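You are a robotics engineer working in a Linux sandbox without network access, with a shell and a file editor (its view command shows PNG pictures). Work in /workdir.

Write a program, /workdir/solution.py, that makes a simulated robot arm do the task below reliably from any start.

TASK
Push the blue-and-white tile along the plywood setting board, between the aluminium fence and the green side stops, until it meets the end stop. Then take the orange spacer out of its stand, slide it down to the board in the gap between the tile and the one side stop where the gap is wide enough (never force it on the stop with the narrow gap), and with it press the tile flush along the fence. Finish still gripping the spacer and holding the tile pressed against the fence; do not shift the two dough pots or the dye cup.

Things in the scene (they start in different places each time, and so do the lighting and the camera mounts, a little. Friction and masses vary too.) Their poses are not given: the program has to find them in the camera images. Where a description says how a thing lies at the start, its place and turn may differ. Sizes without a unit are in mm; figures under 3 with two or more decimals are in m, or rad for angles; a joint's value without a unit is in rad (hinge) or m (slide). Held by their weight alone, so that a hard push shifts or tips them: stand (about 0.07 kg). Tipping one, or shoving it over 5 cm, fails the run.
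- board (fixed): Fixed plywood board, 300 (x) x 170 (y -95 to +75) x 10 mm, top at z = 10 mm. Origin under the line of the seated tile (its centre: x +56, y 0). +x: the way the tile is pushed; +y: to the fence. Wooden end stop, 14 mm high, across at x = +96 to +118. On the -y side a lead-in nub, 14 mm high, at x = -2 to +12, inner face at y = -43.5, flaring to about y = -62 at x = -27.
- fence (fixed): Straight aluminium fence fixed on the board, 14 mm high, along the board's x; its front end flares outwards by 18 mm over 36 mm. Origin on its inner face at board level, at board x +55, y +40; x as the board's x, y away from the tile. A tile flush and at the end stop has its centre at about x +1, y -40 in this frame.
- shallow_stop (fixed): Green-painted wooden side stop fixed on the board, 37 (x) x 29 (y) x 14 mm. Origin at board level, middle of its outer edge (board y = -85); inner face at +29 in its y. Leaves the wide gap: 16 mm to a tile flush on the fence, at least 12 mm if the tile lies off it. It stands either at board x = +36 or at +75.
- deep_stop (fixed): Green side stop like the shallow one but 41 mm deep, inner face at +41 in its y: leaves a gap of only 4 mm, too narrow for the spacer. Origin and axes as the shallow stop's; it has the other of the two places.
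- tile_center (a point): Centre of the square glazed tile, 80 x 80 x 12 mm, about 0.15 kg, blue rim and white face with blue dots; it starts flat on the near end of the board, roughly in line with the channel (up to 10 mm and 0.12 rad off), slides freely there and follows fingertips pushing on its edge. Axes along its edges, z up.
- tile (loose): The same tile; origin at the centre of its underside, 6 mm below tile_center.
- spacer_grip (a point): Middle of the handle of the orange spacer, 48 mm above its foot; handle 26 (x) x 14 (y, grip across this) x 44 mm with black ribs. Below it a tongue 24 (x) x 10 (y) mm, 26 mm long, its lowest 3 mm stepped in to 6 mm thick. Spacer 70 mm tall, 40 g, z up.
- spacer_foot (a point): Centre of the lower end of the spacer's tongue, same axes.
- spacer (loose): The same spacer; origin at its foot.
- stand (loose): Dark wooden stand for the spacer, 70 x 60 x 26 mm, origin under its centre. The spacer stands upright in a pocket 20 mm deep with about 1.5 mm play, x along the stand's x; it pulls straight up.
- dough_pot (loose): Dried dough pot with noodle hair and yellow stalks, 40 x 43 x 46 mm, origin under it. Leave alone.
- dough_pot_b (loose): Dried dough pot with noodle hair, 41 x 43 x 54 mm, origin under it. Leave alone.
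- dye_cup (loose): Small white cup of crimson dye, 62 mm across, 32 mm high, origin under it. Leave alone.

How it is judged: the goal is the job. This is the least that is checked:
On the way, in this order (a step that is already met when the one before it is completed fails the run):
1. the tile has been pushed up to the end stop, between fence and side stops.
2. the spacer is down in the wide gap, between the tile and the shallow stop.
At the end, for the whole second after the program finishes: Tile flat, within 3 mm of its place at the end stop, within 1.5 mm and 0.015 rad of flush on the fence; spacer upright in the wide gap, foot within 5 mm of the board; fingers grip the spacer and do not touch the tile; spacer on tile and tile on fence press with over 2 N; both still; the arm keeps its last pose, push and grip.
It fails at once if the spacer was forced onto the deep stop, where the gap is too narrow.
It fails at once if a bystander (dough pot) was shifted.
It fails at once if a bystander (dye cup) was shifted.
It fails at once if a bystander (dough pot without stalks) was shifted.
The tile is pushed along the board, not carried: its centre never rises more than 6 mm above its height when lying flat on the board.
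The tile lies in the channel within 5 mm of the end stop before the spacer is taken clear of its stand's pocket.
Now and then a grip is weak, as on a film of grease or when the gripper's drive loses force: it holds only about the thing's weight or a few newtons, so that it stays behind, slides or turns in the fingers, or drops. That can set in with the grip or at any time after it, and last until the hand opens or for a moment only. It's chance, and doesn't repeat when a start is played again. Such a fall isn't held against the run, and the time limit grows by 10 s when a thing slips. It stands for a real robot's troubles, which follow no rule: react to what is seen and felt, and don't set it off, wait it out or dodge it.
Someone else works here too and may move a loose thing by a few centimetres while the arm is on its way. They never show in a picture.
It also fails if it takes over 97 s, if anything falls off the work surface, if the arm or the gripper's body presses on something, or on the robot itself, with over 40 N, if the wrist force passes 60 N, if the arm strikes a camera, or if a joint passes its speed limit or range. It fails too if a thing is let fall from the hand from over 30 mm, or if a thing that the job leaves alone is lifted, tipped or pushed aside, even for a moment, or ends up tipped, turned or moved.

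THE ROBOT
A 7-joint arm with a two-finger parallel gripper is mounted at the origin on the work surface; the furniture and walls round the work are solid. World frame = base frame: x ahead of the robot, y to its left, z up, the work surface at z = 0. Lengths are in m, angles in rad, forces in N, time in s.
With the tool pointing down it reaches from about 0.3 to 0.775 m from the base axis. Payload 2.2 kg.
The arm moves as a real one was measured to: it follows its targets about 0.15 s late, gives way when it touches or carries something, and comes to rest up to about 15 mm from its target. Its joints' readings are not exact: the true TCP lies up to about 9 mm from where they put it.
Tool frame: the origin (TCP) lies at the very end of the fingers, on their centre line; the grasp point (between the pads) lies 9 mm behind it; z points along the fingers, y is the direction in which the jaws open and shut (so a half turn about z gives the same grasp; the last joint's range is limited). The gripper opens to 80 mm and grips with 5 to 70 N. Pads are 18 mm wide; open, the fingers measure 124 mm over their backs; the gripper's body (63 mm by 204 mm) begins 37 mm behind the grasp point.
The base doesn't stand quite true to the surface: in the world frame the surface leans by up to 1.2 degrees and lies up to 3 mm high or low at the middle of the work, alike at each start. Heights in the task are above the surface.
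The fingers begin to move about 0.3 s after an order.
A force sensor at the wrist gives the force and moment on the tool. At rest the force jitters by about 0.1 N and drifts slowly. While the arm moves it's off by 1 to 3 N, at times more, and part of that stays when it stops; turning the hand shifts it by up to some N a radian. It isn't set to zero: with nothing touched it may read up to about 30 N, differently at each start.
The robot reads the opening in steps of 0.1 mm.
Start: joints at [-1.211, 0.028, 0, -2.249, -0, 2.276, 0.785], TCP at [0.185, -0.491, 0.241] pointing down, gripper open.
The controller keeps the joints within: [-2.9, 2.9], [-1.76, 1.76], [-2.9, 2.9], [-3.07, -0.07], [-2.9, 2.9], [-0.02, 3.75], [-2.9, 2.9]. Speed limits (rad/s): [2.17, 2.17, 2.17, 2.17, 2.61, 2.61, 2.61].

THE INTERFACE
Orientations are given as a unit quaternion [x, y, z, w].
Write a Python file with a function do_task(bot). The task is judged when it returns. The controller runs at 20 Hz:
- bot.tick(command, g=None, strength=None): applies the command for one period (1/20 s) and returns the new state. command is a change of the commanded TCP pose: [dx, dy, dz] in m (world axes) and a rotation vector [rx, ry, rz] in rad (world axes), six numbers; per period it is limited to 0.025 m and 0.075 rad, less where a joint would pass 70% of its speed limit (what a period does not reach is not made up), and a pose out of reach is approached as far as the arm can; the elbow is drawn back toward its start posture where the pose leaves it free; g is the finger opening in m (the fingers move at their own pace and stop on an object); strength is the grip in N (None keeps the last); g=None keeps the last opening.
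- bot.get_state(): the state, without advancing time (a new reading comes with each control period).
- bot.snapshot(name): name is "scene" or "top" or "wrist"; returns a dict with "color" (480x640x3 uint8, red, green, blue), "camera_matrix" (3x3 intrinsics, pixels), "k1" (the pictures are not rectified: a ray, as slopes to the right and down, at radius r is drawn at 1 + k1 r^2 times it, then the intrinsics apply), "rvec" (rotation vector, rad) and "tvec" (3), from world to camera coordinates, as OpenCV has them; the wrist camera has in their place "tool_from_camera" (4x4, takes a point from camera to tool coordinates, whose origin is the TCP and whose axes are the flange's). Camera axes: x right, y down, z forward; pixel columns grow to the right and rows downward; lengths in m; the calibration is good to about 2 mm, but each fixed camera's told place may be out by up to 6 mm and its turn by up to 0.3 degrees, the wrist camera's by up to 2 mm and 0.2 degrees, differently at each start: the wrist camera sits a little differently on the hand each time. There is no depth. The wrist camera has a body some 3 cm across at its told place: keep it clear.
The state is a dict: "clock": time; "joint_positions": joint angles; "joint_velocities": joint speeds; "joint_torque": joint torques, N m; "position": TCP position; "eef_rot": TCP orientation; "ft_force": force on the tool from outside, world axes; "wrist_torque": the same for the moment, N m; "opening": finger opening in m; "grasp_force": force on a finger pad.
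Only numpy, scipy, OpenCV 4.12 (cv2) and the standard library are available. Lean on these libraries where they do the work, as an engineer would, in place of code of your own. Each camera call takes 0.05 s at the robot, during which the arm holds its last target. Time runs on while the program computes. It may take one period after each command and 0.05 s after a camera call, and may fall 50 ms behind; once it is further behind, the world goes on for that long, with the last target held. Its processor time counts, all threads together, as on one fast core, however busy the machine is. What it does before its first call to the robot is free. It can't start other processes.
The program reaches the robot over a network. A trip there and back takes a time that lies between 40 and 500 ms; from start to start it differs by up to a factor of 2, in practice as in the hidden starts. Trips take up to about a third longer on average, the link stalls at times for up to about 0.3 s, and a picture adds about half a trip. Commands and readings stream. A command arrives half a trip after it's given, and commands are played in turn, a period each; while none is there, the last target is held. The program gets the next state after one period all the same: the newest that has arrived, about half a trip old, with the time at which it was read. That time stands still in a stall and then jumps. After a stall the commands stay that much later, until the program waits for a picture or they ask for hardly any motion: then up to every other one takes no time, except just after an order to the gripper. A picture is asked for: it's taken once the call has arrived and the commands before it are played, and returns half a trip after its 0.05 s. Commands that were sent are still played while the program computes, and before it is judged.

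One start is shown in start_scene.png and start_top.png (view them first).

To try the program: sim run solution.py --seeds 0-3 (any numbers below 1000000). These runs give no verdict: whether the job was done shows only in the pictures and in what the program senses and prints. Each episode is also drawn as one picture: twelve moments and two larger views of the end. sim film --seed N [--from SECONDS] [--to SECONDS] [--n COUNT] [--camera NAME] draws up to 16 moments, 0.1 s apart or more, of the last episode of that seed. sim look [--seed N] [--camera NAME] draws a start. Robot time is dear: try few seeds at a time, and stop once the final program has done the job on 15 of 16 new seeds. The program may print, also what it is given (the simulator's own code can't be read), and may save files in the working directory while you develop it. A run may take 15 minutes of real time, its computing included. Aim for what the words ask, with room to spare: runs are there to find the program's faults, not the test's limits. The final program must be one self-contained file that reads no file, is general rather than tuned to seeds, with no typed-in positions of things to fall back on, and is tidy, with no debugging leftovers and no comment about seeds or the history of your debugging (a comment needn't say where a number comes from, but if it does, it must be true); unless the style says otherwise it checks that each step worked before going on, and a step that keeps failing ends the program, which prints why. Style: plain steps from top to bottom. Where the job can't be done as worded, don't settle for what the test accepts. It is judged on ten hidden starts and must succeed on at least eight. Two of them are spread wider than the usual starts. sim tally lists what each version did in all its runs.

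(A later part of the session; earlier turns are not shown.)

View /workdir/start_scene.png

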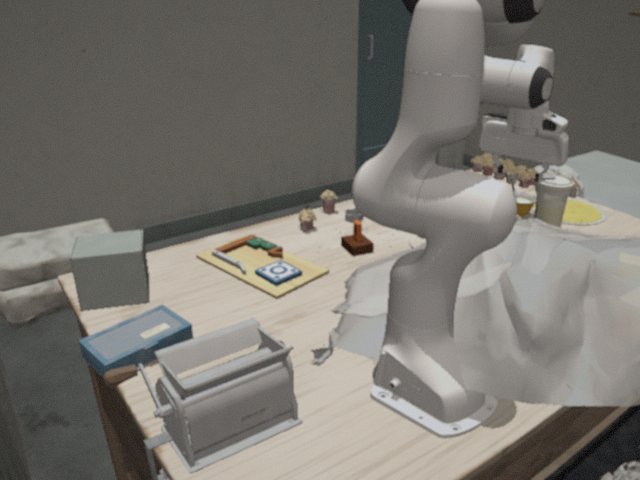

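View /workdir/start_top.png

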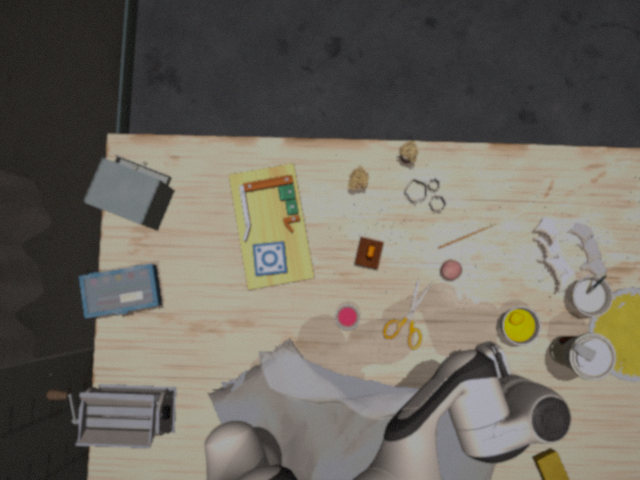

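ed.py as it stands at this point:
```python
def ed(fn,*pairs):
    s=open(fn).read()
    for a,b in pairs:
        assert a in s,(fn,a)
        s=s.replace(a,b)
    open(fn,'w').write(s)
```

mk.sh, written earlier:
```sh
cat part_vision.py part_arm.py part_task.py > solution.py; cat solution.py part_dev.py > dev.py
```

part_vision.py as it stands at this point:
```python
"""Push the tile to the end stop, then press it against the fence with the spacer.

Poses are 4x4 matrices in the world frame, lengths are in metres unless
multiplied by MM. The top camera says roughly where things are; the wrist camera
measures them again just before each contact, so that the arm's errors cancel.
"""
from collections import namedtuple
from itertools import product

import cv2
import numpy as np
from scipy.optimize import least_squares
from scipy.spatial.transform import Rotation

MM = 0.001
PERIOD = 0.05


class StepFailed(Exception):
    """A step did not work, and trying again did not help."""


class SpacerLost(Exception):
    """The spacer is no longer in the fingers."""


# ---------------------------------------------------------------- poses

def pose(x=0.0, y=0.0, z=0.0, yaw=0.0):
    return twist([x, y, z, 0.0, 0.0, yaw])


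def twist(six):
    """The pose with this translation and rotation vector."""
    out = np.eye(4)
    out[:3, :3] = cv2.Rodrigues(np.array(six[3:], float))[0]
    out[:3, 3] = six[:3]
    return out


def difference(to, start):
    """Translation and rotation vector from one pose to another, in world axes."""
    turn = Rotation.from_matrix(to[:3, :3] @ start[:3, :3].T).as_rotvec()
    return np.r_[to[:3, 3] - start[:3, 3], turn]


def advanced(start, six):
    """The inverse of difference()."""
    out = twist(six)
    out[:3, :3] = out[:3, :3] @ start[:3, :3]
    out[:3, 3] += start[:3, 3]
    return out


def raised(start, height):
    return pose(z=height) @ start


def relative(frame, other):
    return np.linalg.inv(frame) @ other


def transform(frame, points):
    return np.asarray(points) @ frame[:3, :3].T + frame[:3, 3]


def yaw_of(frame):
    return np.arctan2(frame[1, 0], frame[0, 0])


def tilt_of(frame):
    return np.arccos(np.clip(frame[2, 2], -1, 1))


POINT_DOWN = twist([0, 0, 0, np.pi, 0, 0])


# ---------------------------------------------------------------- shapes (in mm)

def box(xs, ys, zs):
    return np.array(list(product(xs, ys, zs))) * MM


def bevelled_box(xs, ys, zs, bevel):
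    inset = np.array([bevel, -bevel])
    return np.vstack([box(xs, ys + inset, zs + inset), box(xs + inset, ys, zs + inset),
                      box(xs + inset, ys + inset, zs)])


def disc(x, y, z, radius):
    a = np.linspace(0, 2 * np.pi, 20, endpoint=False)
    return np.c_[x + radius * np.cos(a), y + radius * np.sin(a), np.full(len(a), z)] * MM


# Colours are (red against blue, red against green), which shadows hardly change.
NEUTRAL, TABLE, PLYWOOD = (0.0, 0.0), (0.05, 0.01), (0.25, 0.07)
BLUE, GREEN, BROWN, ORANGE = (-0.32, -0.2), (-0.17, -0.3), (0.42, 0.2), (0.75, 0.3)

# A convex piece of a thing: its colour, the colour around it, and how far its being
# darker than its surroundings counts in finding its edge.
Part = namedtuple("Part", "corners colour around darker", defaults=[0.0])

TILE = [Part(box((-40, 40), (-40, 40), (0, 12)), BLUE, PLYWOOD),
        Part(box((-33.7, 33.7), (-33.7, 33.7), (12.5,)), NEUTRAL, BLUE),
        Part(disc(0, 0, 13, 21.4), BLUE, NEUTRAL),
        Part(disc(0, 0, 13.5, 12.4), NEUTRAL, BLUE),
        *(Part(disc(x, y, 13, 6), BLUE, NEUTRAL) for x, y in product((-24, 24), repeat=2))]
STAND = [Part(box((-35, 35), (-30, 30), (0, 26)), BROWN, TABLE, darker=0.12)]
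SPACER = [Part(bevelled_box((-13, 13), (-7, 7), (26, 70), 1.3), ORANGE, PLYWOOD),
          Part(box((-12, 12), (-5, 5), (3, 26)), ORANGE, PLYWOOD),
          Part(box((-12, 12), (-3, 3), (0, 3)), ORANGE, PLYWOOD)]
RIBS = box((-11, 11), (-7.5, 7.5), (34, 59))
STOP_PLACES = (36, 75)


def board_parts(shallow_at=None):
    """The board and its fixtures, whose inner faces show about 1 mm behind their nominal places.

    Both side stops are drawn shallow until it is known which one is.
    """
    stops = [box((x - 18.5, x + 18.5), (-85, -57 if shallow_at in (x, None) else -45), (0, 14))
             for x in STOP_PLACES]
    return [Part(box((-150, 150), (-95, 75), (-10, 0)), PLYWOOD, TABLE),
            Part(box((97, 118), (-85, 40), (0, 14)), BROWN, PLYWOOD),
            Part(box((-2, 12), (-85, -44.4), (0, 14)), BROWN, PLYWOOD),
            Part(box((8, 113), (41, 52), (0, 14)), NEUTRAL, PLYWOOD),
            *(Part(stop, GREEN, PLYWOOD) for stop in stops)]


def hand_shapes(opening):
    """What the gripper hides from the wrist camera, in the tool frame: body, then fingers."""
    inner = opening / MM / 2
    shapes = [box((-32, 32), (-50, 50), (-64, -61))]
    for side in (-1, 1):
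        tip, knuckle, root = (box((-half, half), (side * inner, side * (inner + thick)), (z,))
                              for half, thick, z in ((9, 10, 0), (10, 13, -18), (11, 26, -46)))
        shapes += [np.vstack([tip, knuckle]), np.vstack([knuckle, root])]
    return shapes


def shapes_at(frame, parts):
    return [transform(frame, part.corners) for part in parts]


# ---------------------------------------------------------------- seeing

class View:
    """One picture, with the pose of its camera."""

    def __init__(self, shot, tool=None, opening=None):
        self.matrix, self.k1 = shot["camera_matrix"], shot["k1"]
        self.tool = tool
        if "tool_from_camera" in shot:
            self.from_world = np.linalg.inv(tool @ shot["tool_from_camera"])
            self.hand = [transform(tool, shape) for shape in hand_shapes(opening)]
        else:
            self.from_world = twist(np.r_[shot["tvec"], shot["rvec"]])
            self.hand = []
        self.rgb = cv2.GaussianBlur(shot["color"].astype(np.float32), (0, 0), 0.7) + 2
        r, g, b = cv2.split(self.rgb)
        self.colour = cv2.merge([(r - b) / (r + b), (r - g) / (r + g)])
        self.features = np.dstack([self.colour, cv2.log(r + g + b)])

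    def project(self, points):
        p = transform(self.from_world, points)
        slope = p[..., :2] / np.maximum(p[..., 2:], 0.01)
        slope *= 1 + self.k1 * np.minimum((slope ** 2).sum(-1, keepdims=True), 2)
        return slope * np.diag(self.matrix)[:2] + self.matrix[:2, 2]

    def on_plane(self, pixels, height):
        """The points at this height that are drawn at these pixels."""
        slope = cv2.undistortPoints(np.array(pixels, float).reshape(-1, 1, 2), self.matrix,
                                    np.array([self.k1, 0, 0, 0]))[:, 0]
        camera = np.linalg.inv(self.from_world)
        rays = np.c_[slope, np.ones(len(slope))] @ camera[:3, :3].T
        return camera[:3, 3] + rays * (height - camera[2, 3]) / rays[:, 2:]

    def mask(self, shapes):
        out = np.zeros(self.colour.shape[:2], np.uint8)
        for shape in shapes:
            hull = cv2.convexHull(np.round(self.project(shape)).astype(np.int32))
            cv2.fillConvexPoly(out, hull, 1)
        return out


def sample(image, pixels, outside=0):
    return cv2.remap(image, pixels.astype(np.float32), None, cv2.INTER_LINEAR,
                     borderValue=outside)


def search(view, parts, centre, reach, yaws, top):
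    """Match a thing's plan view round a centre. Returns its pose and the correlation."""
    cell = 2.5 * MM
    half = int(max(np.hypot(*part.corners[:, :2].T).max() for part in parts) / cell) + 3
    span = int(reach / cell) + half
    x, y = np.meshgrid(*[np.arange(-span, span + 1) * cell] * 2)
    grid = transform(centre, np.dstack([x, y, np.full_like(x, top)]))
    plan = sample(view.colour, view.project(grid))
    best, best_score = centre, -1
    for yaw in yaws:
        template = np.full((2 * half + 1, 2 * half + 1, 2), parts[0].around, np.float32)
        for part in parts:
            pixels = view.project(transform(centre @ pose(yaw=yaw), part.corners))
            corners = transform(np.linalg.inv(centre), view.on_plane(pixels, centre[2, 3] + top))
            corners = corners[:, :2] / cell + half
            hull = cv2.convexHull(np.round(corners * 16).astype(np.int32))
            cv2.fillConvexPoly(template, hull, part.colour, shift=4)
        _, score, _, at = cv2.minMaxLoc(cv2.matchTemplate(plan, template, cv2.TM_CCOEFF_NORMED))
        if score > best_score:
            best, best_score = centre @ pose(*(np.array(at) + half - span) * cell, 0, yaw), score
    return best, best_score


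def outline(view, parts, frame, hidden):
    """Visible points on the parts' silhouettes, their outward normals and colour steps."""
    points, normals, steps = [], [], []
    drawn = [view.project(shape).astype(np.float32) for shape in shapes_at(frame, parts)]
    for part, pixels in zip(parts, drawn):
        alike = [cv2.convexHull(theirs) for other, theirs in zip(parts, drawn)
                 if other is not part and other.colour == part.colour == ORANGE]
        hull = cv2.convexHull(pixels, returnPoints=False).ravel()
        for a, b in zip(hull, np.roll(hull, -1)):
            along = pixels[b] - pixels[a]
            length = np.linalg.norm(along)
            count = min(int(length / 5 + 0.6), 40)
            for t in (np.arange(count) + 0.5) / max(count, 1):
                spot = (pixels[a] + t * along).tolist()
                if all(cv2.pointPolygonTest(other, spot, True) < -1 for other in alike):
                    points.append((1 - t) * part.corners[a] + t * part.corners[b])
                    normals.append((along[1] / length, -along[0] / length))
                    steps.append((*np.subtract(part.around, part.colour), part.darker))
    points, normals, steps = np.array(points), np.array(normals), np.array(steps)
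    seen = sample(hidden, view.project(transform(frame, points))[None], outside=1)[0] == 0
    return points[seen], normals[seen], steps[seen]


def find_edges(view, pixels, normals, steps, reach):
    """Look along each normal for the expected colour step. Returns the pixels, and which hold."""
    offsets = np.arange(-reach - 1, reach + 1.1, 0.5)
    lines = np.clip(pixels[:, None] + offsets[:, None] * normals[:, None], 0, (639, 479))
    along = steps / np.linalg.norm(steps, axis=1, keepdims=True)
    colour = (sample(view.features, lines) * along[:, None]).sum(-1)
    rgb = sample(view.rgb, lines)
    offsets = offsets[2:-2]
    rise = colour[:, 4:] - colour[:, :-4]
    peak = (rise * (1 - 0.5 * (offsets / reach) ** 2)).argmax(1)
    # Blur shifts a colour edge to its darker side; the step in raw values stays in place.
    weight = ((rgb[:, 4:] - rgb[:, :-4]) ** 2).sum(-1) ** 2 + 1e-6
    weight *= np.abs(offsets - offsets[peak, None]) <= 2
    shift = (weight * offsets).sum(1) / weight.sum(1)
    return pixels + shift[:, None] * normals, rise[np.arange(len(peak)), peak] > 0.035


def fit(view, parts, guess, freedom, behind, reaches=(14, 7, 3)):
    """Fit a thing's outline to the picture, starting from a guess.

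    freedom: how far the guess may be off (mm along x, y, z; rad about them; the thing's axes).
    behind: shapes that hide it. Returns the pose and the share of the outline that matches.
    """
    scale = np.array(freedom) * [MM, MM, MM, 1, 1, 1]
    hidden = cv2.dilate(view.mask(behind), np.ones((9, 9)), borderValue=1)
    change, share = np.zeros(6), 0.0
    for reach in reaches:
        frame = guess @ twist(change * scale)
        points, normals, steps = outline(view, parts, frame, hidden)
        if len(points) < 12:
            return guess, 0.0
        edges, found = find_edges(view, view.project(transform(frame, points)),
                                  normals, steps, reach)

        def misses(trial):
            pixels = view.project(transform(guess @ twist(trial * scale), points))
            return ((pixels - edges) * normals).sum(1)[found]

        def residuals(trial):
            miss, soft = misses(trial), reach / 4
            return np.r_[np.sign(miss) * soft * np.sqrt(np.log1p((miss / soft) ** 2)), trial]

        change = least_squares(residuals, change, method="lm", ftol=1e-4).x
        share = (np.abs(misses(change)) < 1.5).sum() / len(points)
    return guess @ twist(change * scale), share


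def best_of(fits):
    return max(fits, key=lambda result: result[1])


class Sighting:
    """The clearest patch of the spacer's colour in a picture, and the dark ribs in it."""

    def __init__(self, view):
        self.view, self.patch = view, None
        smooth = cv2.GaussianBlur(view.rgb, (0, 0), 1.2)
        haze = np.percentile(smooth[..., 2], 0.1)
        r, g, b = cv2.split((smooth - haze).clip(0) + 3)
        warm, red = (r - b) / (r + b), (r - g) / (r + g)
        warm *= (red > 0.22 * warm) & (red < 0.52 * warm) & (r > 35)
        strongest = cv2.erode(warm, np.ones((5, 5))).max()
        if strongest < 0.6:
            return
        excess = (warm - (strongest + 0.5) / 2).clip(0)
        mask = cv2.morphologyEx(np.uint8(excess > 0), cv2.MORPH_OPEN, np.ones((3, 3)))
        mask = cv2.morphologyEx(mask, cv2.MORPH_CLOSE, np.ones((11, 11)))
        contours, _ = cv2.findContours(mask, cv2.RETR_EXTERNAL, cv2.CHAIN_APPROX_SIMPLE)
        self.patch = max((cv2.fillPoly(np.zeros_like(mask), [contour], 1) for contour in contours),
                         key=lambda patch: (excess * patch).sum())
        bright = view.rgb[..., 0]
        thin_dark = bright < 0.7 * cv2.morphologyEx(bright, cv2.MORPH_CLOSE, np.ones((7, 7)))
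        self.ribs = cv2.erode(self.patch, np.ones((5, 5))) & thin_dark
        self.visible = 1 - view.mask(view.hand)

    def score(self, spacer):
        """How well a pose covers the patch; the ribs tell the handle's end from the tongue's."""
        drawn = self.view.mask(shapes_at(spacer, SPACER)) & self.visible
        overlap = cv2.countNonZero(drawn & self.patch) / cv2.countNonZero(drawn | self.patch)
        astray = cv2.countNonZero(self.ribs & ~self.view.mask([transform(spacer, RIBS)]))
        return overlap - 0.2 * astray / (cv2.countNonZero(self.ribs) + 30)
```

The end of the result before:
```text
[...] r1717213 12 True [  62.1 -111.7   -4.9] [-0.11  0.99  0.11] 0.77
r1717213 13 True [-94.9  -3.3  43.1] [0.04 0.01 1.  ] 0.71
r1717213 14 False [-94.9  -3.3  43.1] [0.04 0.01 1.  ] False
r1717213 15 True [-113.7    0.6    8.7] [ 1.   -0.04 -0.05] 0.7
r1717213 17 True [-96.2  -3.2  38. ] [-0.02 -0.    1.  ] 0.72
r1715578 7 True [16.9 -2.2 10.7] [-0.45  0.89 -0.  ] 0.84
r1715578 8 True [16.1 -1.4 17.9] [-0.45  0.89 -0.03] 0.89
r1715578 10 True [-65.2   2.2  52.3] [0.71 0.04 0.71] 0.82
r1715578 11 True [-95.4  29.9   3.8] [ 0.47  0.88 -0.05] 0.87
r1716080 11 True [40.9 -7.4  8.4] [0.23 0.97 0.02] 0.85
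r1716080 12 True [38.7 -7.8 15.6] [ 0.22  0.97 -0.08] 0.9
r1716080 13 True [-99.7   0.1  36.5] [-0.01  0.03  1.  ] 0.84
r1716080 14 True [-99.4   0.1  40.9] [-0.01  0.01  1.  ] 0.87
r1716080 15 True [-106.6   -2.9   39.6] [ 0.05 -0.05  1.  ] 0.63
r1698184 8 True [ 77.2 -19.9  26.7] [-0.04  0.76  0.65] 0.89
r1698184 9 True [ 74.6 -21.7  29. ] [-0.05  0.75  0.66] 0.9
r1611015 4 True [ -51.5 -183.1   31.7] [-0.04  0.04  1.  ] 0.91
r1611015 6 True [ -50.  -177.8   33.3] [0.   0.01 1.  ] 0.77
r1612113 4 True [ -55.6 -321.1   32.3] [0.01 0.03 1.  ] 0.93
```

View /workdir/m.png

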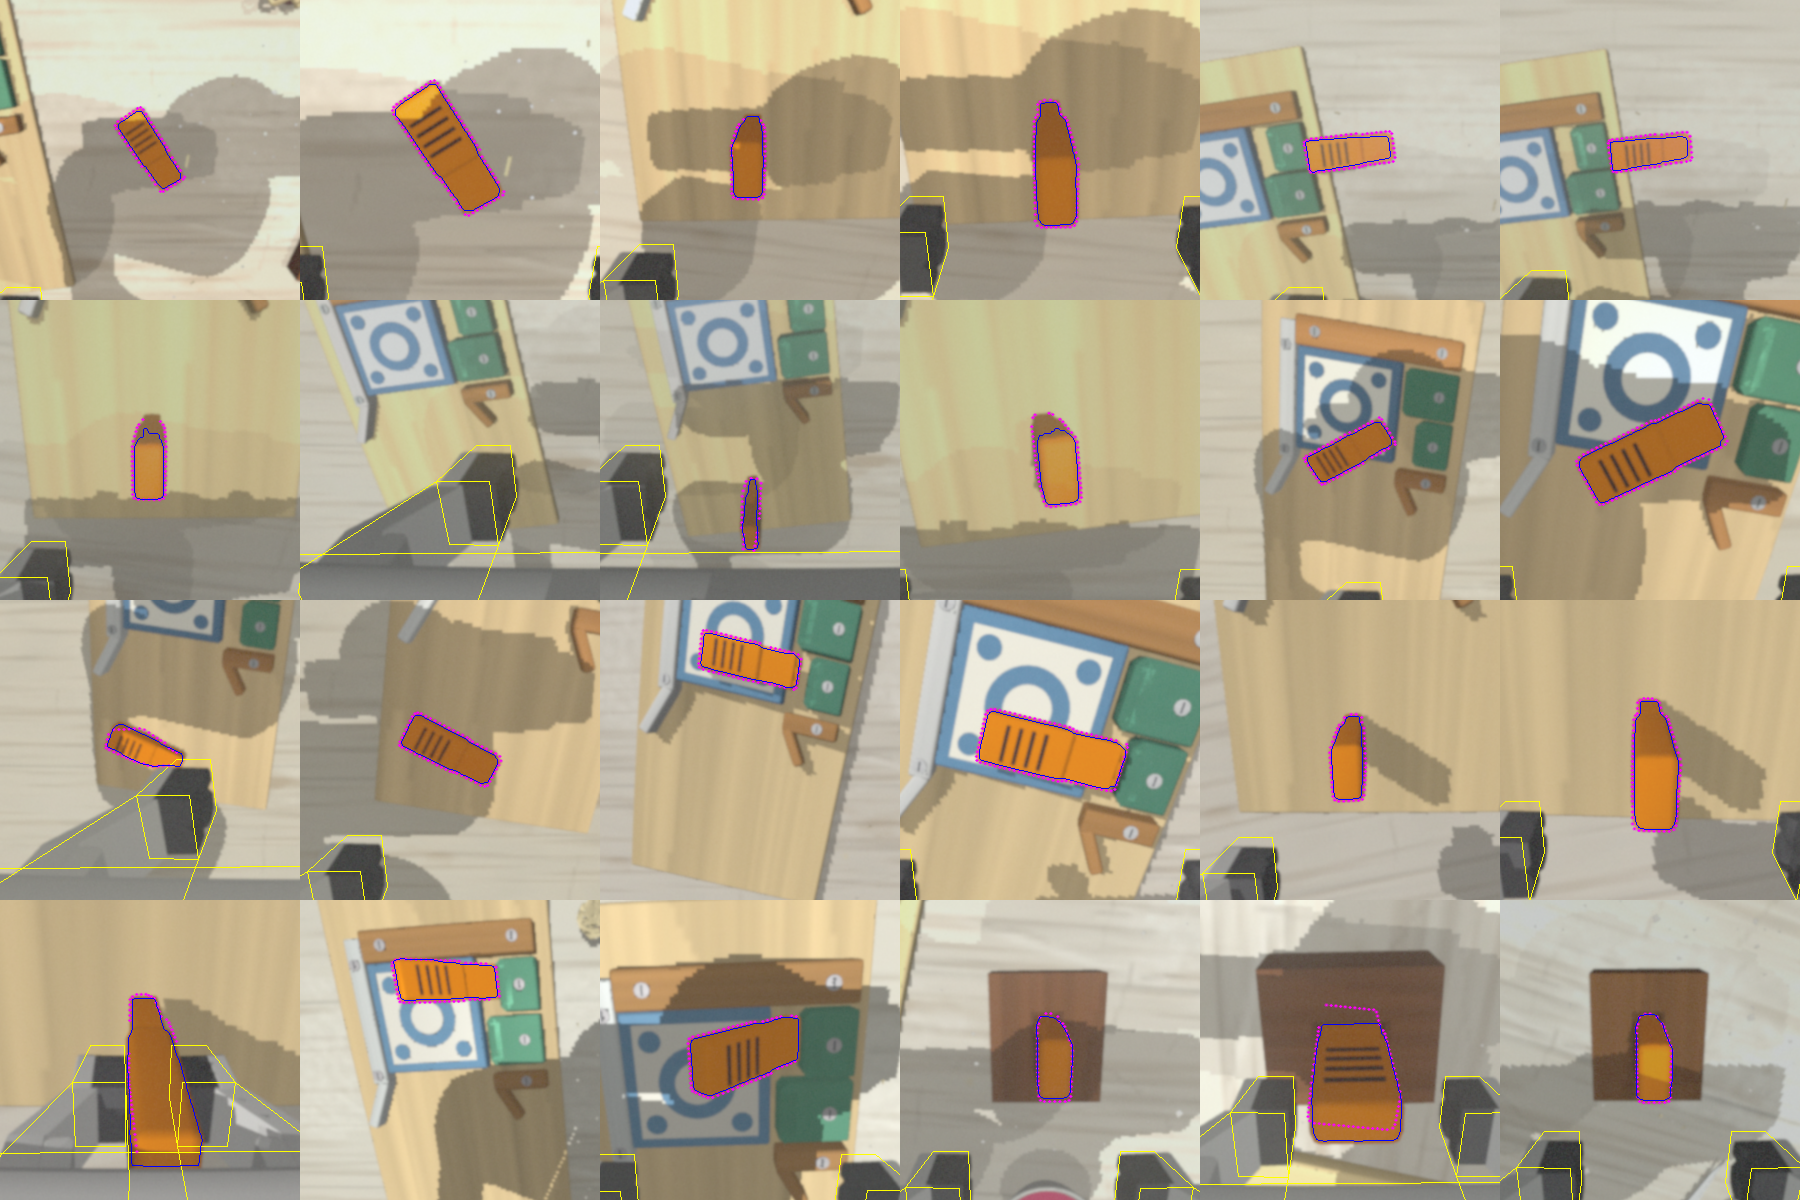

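```bash
cd /workdir; python3 - <<'E'
from ed import ed
ed('part_vision.py',("(strongest + 0.5) / 2","(strongest + 0.45) / 2"),("mask = cv2.morphologyEx(mask, cv2.MORPH_CLOSE, np.ones((11, 11)))","mask = cv2.erode(cv2.dilate(mask, np.ones((11, 11))), np.ones((9, 9)))"),("cv2.erode(self.patch, np.ones((5, 5)))","cv2.erode(self.patch, np.ones((7, 7)))"))
E
sh mk.sh; cat dev.py part_drop.py > devdrop.py; time sim run devdrop.py --seeds 9-12 | cut -c1-190
```

```text
seed 9: ran (82.12 s, 3.02 s of it while the program computed)
  peaks (forces smoothed over 0.04 s; joint_speed as a share of its limit): {'wrist_N': 9.69, 'joint_speed': 0.63}
  printed:
    4.7 look_at_board tile [-78.3  -4.1 -52.6] 
    19.8 look_at_board tile [56.  -0.5 -0.1] 
    29.3 take_spacer tile [56.  -0.5 -0.1]  held [-3.3 -1.6 -3.9] [0.006 0.008 0.006] g 13.7 60
    DROP in 13
    The spacer is not in the fingers: looking for it.
    36.3 find_spacer tile [56.  -0.5 -0.1]  held [-3.3 -1.6 -3.9] [0.006 0.008 0.006] g 79.9 0
    58.0 stand_spacer_up tile [56.  -0.5 -0.1]  held [-3.3 -1.6 -3.9] [0.006 0.008 0.006] g 60.1 0
    69.5 take_spacer tile [56.  -0.5 -0.1]  held [-3.3 -1.9 -2.1] [ 0.015 -0.048  0.005] g 13.7 60
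    72.7 look_at_gap tile [55.5 -0.7 -0.8] gap [ 2.  -0.6 20.7] [ 0.01   0.027 -0.007] F [-0.3 -0.3 -0.3] held [-3.2 -2.  -2.3] [ 0.016 -0.023  0.009] g 13.7 60
    76.1 look_at_gap tile [55.8 -1.  -4.5] gap [ 1.5 -1.5 -3.8] [0.012 0.035 0.001] F [-0.  -0.   1.5] held [-3.  -1.9 -2.1] [ 0.017 -0.02   0.012] g 13.7 60
    80.2 look_at_gap tile [55.6 -0.3 -0.5] gap [ 2.4  1.9 -3.7] [0.004 0.03  0.012] F [-0.5 -7.7  1.8] held [-2.8 -1.9 -2. ] [ 0.014 -0.026  0.014] g 13.7 60
    Done: the spacer holds the tile against the fence.
    LOG r1779061 lag 0.45 yawerr 0.028
seed 10: stopped at 97.01 s: out of time (97.01 s, 4.83 s of it while the program computed)
  peaks (forces smoothed over 0.04 s; joint_speed as a share of its limit): {'wrist_N': 13.85, 'joint_speed': 0.61}
  printed:
    4.8 look_at_board tile [-77.6  -7.2 -66.5] 
    21.0 look_at_board tile [56.1 -0.1 -0.1] 
    31.1 take_spacer tile [56.1 -0.1 -0.1]  held [-1.3  1.  -1.5] [-0.007  0.017 -0.002] g 13.7 60
    DROP in 21
    The spacer is not in the fingers: looking for it.
    38.9 find_spacer tile [56.1 -0.1 -0.1]  held [-1.3  1.  -1.5] [-0.007  0.017 -0.002] g 79.9 0
    The grip on the spacer is weak or has slipped: gripping again.
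    52.9 take_spacer tile [56.1 -0.1 -0.1]  held [-3.  -0.9  4.5] [0.002 0.167 0.002] g 14.1 57
    56.2 look_at_gap tile [55.7 -0.  -1.7] gap [ 3.6 -2.3 19.3] [ 0.006 -0.019  0.003] F [ 0.  -0.1 -0.5] held [-2.7 -0.8  3.6] [0.008 0.137 0.004] g 14.1 57
    58.1 look_at_gap tile [55.6 -0.  -2.1] gap [-1.5 -0.1 19.8] [-0.001  0.035  0.008] F [ 0.3  0.1 -0.4] held [-2.9 -0.9  4.4] [0.006 0.164 0.006] g 14.1 57
    61.3 look_at_gap tile [55.6 -0.1 -1.9] gap [  1.1   1.  -16.6] [0.005 0.033 0.014] F [-1.5 -0.8  5.5] held [ -4.  -0. -22.] [0.012 0.169 0.011] g 14.1 57
    The spacer is not held as it should be: gripping it again in the gap.
    66.4 look_at_gap tile [55.6 -0.1 -1.9] gap [  1.1   1.  -16.6] [0.005 0.033 0.014] F [-0.   0.1  0.3] held [0. 0. 0.] [0. 0. 0.] g 0.4 0
    The spacer is not in the fingers: looking for it.
    71.9 find_spacer tile [55.6 -0.1 -1.9]  held [0. 0. 0.] [0. 0. 0.] g 79.9 0
    96.1 stand_spacer_up tile [55.6 -0.1 -1.9]  held [0. 0. 0.] [0. 0. 0.] g 60.1 0
    96.8 take_spacer tile [55.6 -0.1 -1.9]  held [0. 0. 0.] [0. 0. 0.] g 60.1 0
    LOG r1780488 lag 0.51 yawerr 0.023
seed 11: ran (90.25 s, 2.59 s of it while the program computed)
  peaks (forces smoothed over 0.04 s; joint_speed as a share of its limit): {'wrist_N': 11.82, 'joint_speed': 0.66}
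  printed:
    4.3 look_at_board tile [-81.8   6.3 114.6] 
    19.6 look_at_board tile [56.2 -0.   0. ] 
    28.9 take_spacer tile [56.2 -0.   0. ]  held [-3.8 -1.1 -3.9] [ 0.003 -0.004  0.005] g 13.7 60
    DROP in 18
    The spacer is not in the fingers: looking for it.
    36.4 find_spacer tile [56.2 -0.   0. ]  held [-3.8 -1.1 -3.9] [ 0.003 -0.004  0.005] g 79.9 0
    59.1 stand_spacer_up tile [56.2 -0.   0. ]  held [-3.8 -1.1 -3.9] [ 0.003 -0.004  0.005] g 60.1 0
    The grip on the spacer is weak or has slipped: gripping again.
    76.7 take_spacer tile [56.2 -0.   0. ]  held [-2.4 -1.2 -1.1] [ 0.002 -0.     0.004] g 13.7 60
    80.8 look_at_gap tile [54.9 -0.7 12.2] gap [ 2.6 -1.  19.7] [ 0.006  0.001 -0.002] F [-0.9  0.4  0.1] held [-2.3 -1.2 -1.1] [0.002 0.002 0.008] g 13.7 60
    84.2 look_at_gap tile [55.  -1.  12.1] gap [ 1.9 -1.7 -3.4] [0.01  0.002 0.001] F [-0.4 -0.1  1.6] held [-2.2 -1.2 -1. ] [ 0.002 -0.001  0.01 ] g 13.7 60
    88.3 look_at_gap tile [55.  -0.3  0.4] gap [ 2.5  2.  -3. ] [0.01  0.001 0.008] F [-0.8 -7.7  1.6] held [-2.  -1.2 -0.7] [-0.001 -0.001  0.012] g 13.7 60
    Done: the spacer holds the tile against the fence.
    LOG r1779124 lag 0.45 yawerr 0.022
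seed 12: stopped at 97.01 s: out of time (97.01 s, 2.63 s of it while the program computed)
  peaks (forces smoothed over 0.04 s; joint_speed as a share of its limit): {'wrist_N': 13.45, 'joint_speed': 0.7}
  printed:
    5.4 look_at_board tile [-74.2  -5.   40.5] 
    21.3 look_at_board tile [56.1 -0.1 -0.1] 
    The grip on the spacer is weak or has slipped: gripping again.
    The grip on the spacer is weak or has slipped: gripping again.
    The grip on the spacer is weak or has slipped: gripping again.
    40.6 take_spacer tile [56.1 -0.1 -0.1]  held [0. 0. 0.] [0. 0. 0.] g 33.0 0
    The spacer is not in the fingers: looking for it.
    47.9 find_spacer tile [56.1 -0.1 -0.1]  held [0. 0. 0.] [0. 0. 0.] g 79.9 0
    57.0 take_spacer tile [56.1 -0.1 -0.1]  held [-2.5 -0.5 -3. ] [-0.008 -0.006 -0.   ] g 13.7 60
    DROP in 7
    The spacer is not in the fingers: looking for it.
    65.3 find_spacer tile [56.1 -0.1 -0.1]  held [-2.5 -0.5 -3. ] [-0.008 -0.006 -0.   ] g 79.9 0
    89.2 stand_spacer_up tile [56.1 -0.1 -0.1]  held [-2.5 -0.5 -3. ] [-0.008 -0.006 -0.   ] g 60.1 0
    96.8 take_spacer tile [56.1 -0.1 -0.1]  held [-2.5 -0.5 -3. ] [-0.008 -0.006 -0.   ] g 69.9 0
    LOG r1779522 lag 0.62 yawerr 0.025
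seed 9 drawn, picture: /workdir/pics/film_18_9.png
seed 10 drawn, picture: /workdir/pics/film_18_10.png
seed 11 drawn, picture: /workdir/pics/film_18_11.png
seed 12 drawn, picture: /workdir/pics/film_18_12.png
4 run

real	1m35.393s
user	0m0.033s
sys	0m0.009s
```

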